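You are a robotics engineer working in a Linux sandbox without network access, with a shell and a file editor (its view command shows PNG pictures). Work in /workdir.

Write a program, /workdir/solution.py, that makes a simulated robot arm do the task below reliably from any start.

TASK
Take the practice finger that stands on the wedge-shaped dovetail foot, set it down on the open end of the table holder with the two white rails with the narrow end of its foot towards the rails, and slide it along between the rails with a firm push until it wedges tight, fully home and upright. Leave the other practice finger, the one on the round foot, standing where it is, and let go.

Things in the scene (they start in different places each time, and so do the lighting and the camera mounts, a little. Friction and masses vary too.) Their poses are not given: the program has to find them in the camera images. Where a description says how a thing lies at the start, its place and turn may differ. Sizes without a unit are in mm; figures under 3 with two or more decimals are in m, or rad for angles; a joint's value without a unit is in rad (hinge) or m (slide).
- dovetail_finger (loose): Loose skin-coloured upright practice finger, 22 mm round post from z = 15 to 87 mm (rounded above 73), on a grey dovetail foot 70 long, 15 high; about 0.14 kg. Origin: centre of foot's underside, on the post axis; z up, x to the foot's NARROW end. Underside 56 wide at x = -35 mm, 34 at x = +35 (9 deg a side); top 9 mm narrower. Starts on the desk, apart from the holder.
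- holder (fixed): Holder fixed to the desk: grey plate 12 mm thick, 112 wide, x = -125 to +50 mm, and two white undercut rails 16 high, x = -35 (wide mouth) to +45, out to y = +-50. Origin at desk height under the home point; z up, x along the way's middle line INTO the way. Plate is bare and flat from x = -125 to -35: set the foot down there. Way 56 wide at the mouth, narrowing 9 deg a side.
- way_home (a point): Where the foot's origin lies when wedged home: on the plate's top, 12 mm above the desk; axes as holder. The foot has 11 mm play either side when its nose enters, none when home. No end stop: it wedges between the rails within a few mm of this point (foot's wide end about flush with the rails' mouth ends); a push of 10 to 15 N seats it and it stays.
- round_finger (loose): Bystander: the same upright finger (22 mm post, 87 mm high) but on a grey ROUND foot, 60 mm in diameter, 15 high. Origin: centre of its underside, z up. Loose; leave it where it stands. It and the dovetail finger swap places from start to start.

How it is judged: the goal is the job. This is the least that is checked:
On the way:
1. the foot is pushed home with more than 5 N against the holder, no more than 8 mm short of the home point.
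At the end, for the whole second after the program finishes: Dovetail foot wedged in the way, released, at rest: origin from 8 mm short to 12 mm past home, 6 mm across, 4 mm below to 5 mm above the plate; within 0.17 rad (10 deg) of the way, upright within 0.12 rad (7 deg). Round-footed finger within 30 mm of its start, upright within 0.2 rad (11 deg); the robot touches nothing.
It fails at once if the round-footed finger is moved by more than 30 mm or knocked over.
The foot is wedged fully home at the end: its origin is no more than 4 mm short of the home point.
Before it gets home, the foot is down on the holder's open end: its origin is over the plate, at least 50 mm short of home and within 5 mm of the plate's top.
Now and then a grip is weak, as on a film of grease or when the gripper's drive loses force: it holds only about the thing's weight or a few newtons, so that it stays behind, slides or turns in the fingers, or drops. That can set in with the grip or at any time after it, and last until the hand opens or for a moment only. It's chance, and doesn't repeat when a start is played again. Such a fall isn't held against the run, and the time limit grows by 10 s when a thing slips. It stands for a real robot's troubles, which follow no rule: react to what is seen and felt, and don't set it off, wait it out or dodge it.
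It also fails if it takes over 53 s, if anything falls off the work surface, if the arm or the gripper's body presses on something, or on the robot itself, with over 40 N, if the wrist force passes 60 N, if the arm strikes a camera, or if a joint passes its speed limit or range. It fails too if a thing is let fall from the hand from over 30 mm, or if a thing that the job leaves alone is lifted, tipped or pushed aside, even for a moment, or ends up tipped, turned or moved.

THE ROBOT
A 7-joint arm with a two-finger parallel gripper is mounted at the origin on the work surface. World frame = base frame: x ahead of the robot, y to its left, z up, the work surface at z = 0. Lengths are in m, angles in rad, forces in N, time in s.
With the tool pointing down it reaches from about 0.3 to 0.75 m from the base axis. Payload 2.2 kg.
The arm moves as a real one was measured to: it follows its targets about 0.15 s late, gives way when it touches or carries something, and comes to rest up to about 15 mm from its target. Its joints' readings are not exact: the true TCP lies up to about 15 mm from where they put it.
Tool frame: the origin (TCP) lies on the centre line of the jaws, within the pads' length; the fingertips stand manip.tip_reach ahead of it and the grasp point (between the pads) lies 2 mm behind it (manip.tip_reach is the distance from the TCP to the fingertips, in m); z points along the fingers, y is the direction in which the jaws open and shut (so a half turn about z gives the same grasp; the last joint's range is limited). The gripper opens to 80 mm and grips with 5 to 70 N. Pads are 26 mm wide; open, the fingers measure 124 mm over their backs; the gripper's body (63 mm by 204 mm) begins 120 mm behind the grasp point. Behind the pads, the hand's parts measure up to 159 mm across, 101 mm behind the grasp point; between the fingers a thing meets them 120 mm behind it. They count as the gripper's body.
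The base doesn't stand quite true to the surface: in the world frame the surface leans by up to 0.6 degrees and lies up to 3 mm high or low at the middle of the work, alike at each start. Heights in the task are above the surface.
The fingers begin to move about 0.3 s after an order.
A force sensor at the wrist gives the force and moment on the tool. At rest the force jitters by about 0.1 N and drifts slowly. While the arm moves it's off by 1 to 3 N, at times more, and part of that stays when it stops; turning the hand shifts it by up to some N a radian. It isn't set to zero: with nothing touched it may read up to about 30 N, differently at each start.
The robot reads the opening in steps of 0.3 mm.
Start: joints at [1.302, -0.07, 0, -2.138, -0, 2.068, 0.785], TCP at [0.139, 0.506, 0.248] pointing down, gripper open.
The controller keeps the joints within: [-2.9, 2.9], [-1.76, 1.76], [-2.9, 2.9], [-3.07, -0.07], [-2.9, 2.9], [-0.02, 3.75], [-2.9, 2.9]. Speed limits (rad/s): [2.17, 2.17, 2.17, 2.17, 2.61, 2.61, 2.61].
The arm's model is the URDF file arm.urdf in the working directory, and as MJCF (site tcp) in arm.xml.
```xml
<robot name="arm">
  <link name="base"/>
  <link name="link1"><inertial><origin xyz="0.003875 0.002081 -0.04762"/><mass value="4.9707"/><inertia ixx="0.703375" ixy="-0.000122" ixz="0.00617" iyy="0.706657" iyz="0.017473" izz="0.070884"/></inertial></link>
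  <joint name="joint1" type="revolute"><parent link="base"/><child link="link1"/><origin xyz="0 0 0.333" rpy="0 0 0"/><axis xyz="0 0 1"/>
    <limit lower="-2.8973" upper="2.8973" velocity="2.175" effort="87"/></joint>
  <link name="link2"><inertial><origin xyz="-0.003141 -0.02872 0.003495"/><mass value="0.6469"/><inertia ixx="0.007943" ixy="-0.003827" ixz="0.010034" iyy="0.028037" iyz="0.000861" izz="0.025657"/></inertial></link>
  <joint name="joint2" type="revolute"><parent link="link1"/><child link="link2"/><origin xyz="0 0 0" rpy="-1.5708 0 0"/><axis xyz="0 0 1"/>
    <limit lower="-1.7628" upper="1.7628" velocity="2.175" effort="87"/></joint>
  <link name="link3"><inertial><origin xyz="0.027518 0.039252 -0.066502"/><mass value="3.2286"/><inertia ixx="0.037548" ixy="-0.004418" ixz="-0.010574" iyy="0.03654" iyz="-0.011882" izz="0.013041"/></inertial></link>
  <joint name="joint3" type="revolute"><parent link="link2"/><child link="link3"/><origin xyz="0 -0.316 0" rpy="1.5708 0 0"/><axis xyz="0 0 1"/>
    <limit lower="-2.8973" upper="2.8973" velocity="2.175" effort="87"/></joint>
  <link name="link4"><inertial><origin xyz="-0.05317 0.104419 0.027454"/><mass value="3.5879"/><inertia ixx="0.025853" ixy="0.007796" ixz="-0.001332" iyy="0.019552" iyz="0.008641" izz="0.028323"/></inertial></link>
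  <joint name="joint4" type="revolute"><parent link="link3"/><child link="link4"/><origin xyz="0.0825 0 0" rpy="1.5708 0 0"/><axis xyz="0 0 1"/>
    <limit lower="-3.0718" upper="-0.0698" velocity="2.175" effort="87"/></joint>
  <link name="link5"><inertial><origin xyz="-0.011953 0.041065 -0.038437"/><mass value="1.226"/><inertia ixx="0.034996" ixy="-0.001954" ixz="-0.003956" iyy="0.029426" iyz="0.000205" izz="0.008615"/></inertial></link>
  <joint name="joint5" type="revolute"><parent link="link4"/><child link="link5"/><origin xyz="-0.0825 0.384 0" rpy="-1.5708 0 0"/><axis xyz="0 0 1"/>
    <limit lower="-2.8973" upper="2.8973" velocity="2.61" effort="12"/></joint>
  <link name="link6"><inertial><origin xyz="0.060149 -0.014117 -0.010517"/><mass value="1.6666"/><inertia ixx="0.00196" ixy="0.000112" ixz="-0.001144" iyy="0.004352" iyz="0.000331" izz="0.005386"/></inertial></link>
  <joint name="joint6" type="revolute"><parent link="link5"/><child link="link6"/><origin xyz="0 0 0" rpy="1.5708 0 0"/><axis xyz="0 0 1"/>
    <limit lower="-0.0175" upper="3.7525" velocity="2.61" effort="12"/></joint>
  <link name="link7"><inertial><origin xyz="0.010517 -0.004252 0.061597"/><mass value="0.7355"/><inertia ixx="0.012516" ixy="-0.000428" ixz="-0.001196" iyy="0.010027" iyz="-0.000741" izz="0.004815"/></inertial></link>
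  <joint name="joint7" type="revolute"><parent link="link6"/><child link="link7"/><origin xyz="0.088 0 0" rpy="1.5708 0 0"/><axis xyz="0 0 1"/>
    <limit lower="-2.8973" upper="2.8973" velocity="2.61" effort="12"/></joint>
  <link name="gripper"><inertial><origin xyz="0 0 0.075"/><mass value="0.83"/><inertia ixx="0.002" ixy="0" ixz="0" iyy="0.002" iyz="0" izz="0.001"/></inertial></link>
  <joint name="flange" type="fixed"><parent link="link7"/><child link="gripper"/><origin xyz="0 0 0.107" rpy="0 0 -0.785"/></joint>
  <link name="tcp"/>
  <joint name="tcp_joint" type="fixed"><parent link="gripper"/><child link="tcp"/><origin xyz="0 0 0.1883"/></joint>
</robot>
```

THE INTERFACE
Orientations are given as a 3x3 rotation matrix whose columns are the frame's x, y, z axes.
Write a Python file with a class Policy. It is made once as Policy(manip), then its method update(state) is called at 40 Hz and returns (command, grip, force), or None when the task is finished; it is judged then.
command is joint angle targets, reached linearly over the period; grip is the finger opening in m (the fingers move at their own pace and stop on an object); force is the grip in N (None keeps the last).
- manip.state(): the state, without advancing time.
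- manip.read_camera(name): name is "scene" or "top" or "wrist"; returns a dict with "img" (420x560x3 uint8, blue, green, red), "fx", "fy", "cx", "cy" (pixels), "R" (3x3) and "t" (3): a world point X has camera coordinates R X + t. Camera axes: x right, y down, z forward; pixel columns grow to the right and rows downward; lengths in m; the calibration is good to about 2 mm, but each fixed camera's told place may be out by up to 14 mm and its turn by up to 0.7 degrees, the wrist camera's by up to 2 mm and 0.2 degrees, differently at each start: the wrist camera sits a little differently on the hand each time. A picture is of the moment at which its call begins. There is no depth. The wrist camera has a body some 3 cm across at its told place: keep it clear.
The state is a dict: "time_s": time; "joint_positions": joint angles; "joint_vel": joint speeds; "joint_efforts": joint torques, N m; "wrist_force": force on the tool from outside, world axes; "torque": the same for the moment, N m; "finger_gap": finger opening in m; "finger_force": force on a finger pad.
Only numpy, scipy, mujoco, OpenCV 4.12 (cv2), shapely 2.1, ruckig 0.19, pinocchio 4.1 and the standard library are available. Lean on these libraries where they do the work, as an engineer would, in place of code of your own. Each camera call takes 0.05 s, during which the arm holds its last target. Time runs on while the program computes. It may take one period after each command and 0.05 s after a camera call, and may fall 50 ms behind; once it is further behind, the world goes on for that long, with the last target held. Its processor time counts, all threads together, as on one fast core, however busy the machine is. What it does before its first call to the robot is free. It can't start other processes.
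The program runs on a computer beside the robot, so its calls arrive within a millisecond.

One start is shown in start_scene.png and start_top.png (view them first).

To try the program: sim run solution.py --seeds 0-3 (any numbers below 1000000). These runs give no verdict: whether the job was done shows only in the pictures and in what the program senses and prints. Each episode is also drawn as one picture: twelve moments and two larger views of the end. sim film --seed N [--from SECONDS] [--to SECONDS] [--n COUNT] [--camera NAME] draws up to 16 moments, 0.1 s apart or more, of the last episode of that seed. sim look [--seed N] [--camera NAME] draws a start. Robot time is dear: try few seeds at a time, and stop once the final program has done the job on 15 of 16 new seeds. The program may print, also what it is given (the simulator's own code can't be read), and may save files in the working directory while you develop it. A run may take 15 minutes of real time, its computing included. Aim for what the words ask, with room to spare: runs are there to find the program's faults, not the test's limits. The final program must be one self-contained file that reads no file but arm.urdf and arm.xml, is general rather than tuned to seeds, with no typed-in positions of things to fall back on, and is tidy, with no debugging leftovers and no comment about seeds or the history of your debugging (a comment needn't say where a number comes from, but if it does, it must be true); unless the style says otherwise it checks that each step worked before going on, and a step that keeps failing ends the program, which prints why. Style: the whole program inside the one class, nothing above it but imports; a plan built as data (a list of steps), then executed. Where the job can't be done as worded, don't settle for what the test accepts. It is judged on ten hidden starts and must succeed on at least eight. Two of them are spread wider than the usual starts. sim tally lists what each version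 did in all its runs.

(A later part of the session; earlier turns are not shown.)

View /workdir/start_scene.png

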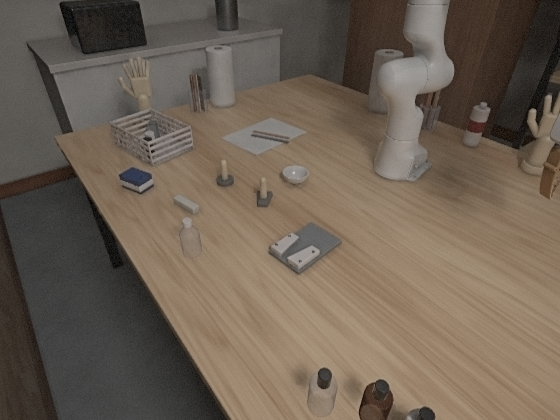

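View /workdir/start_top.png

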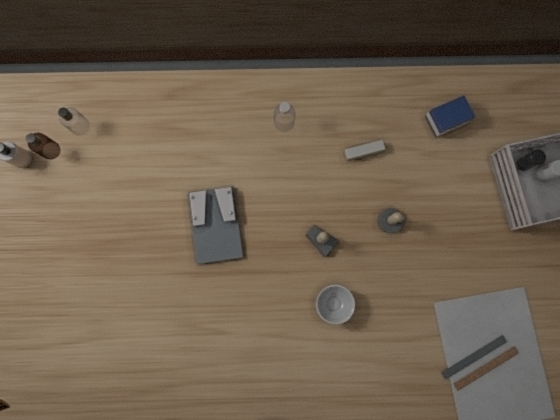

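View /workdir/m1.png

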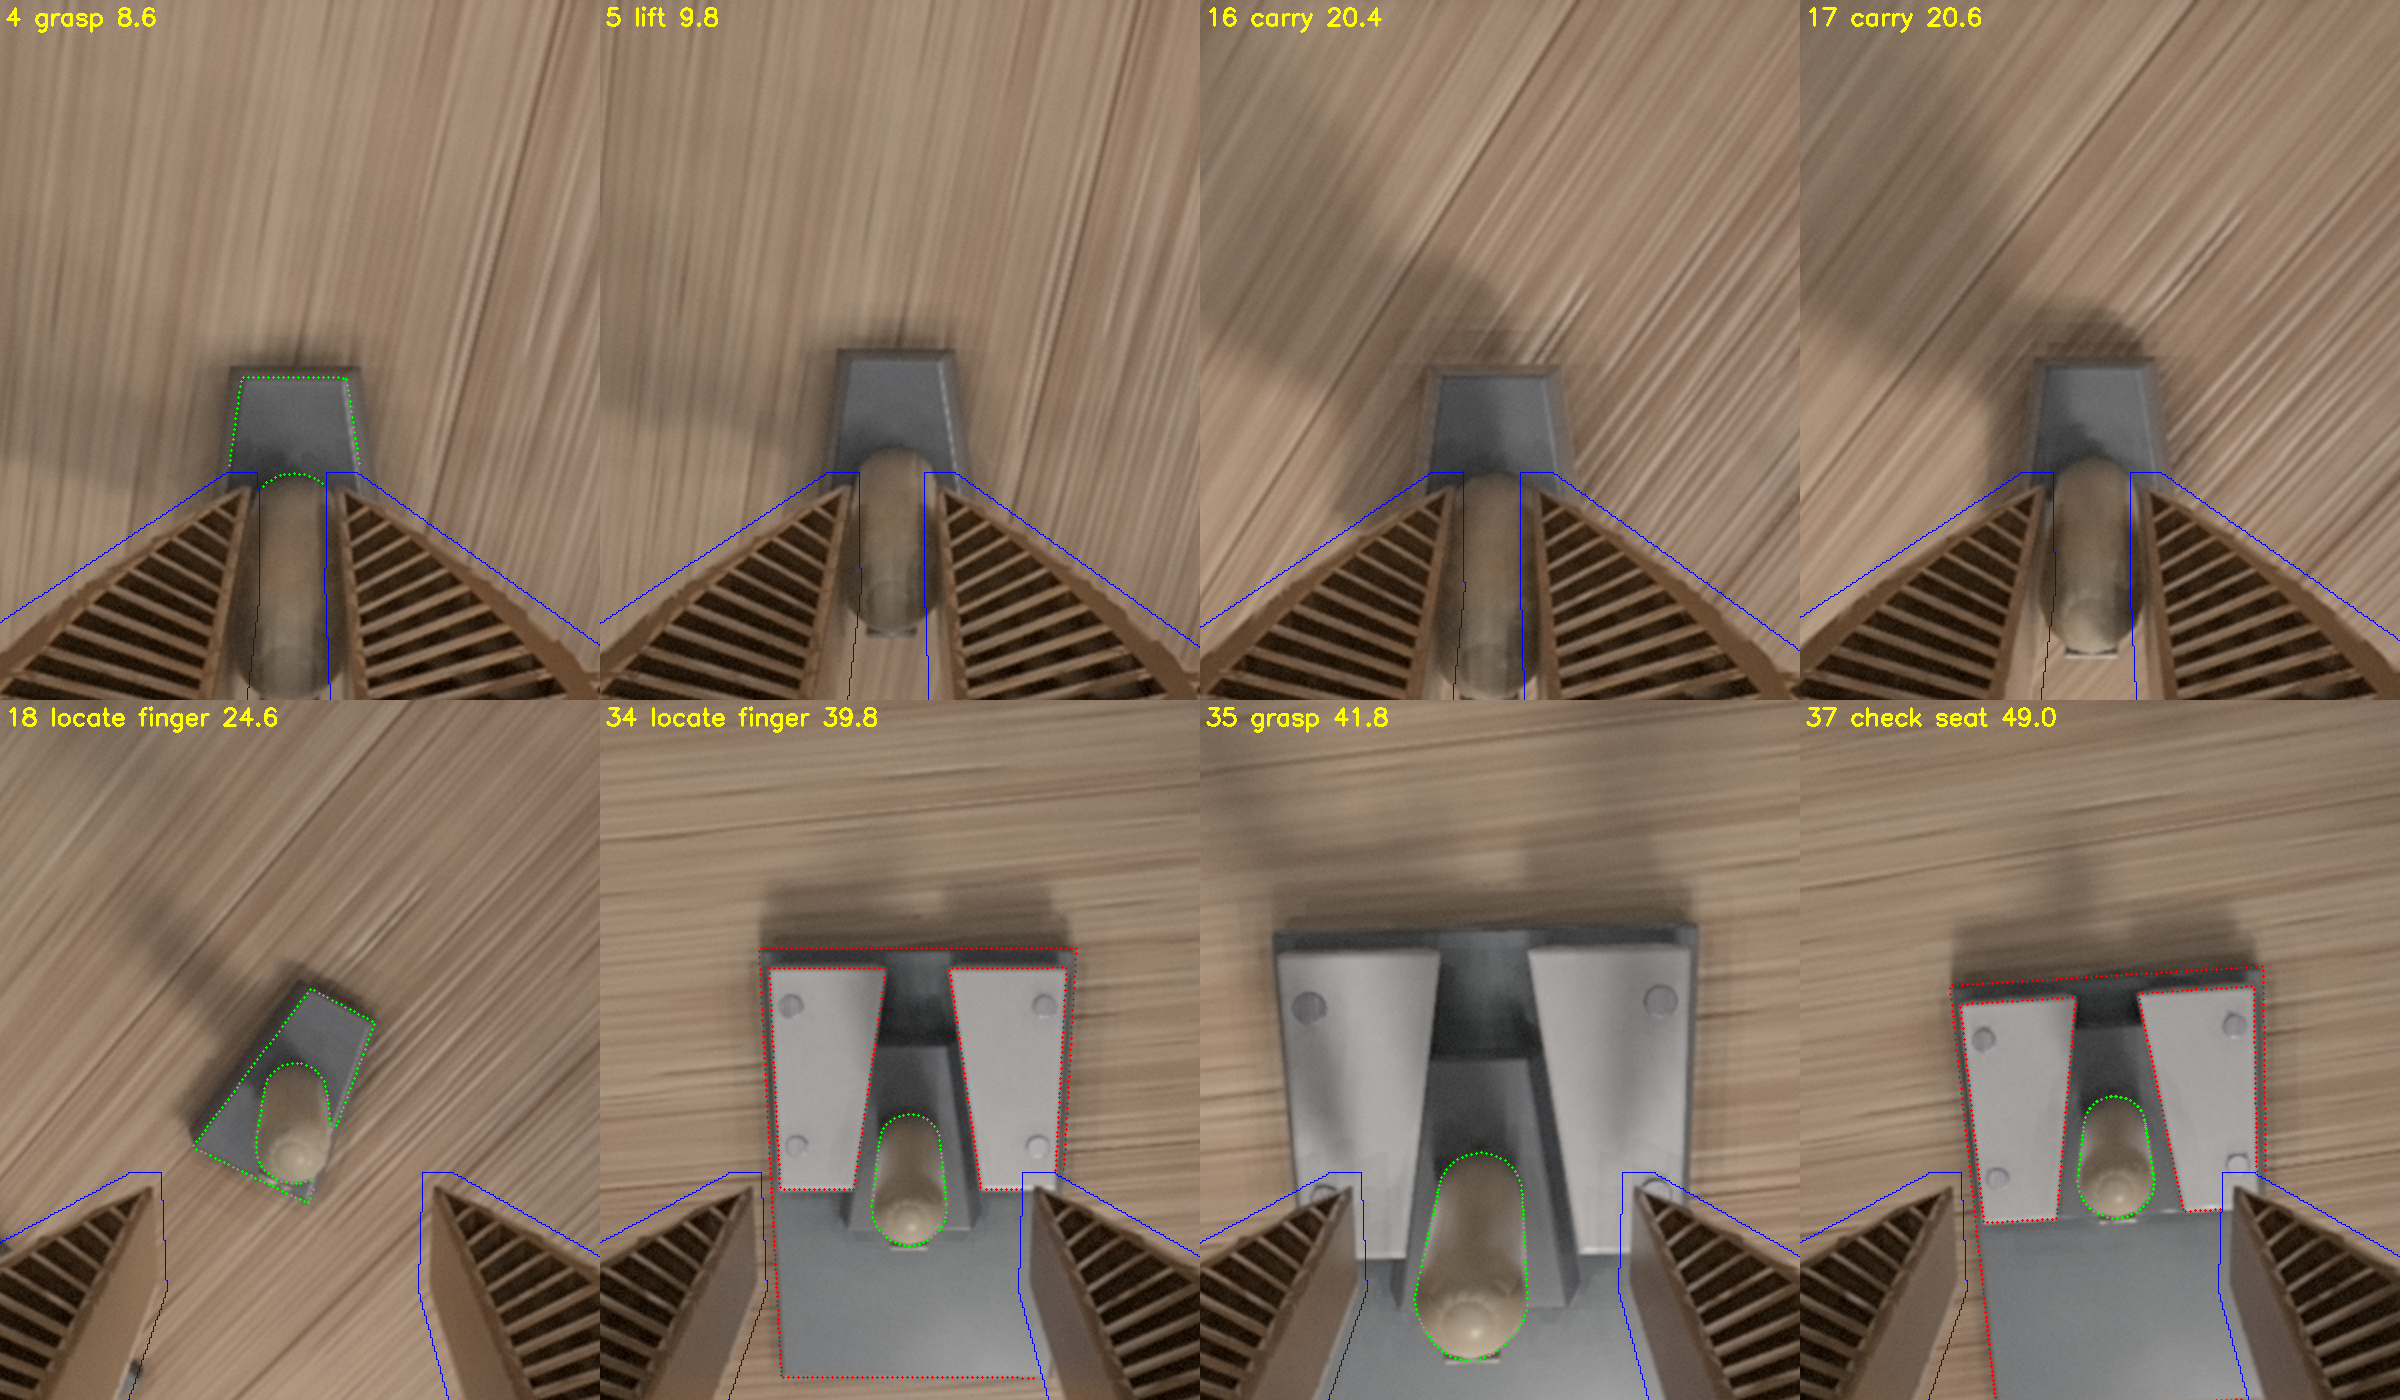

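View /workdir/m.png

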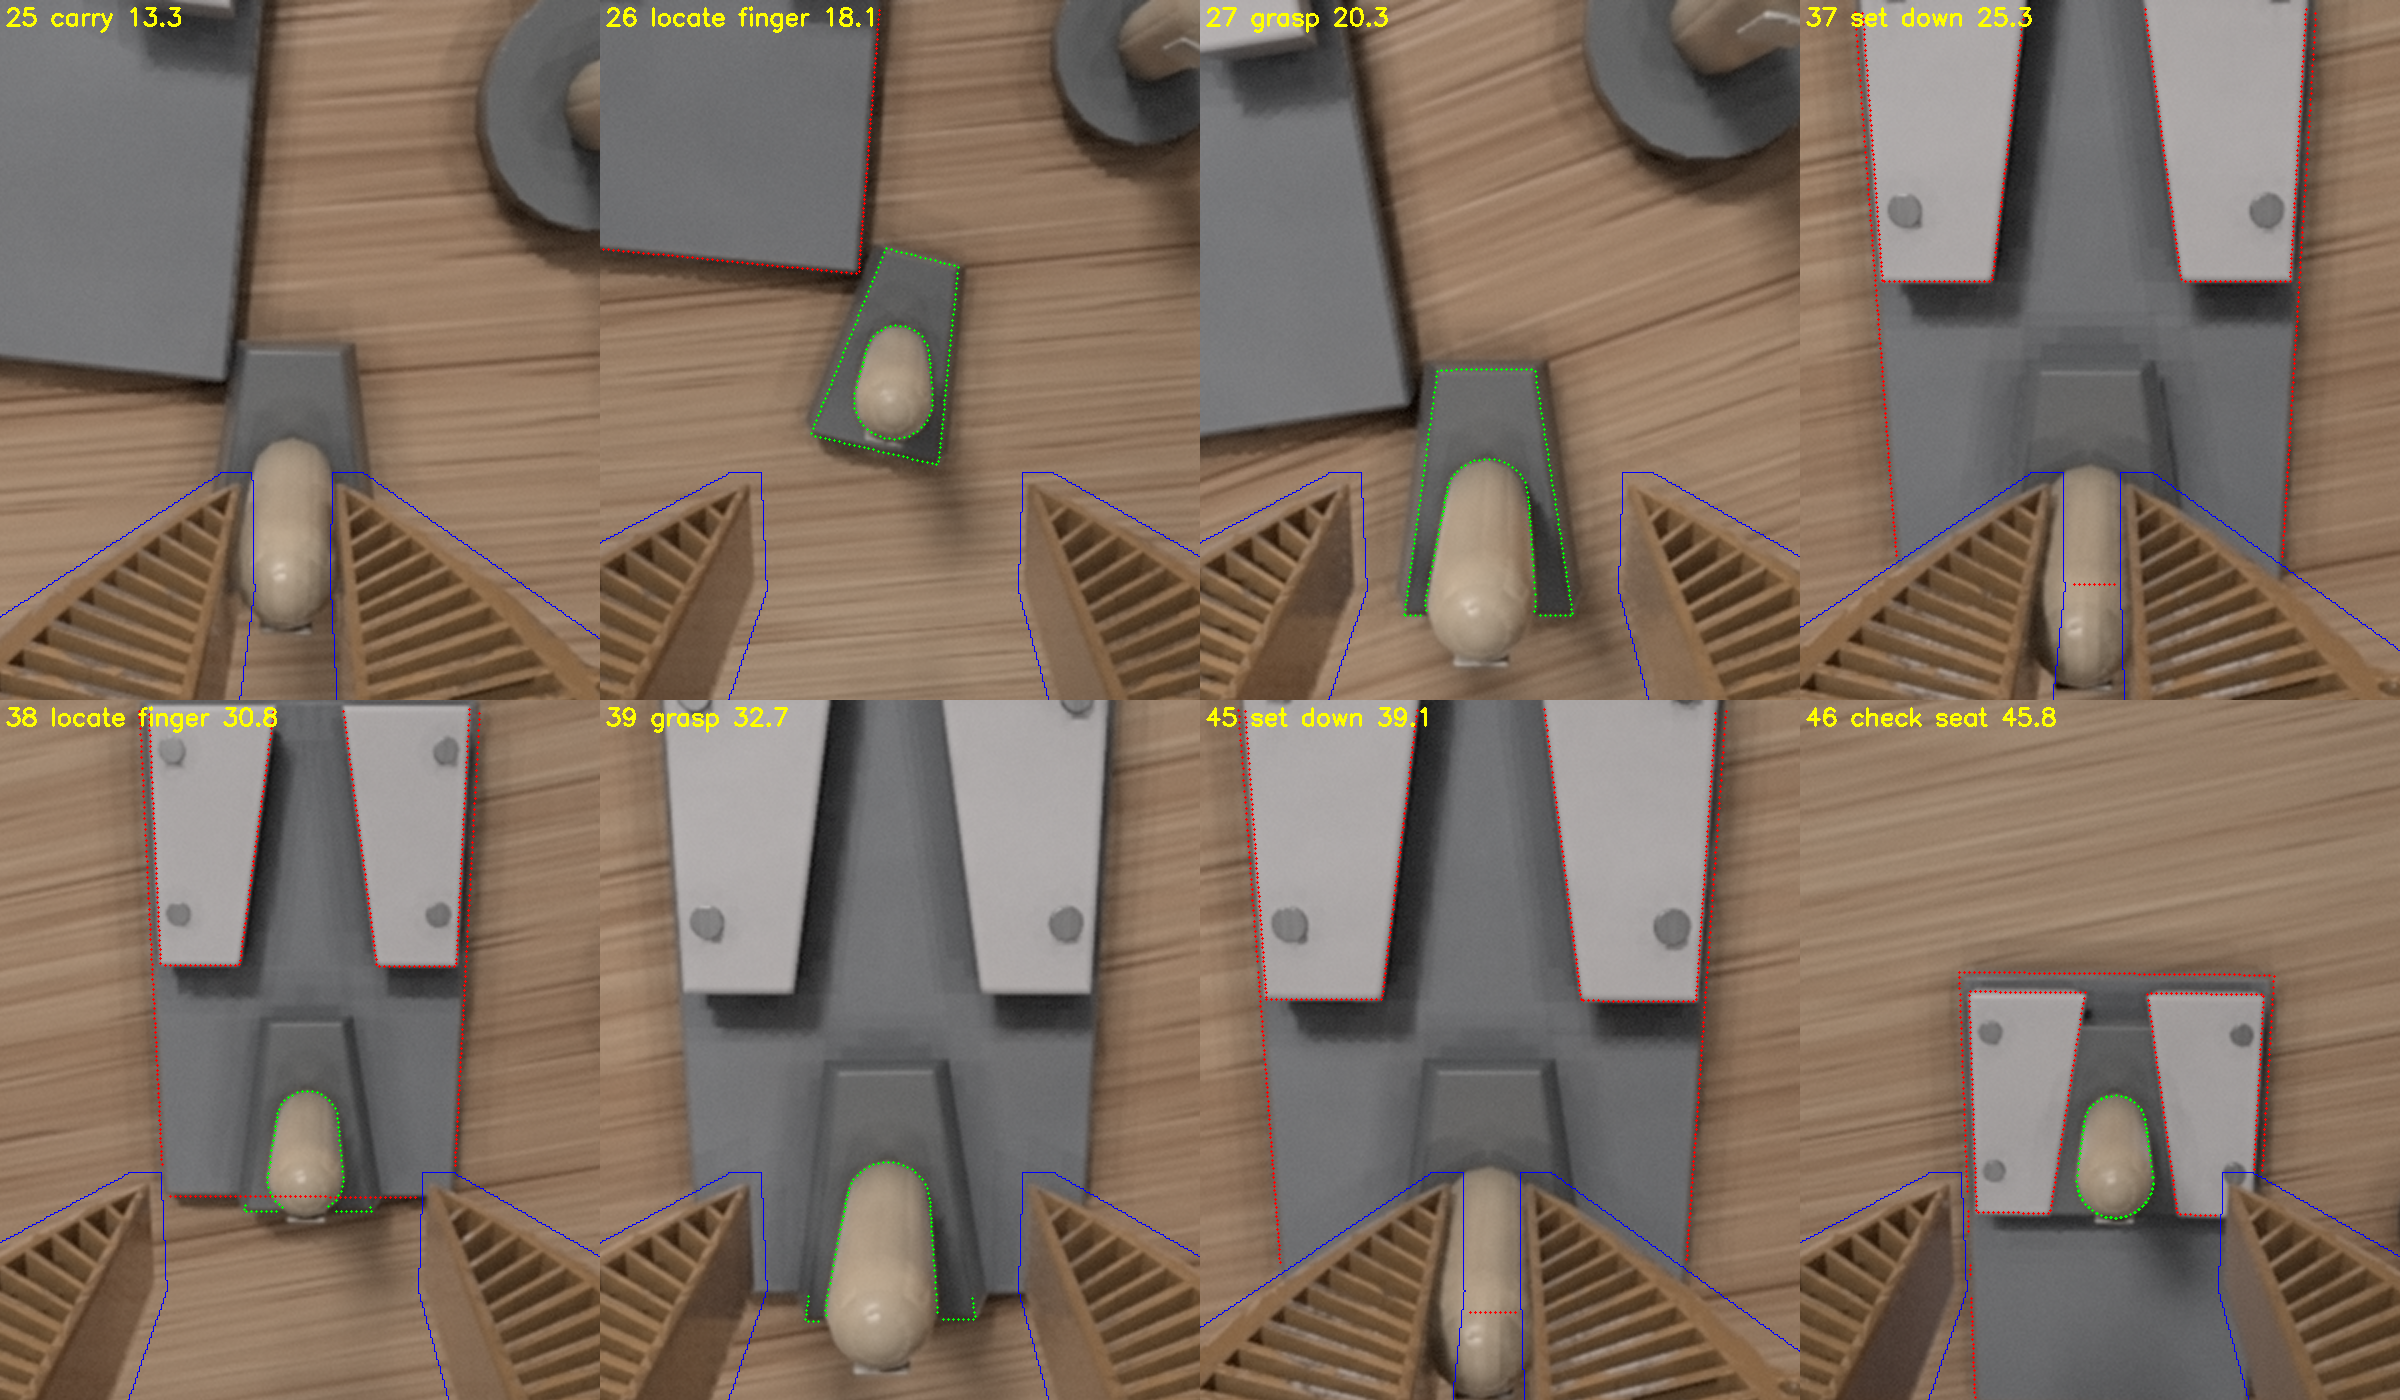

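```bash
cd /workdir; for s in $(seq 20 43); do sim look --seed $s --camera top; done > looks.txt; python -c "
import cv2,numpy as np
F=[l.split()[-1] for l in open('looks.txt')]
I=[cv2.imread(f)[70:360,90:510] for f in F]
cv2.imwrite('m.png',np.vstack([np.hstack(I[i:i+4]) for i in range(0,24,4)]))"
```

View /workdir/m.png

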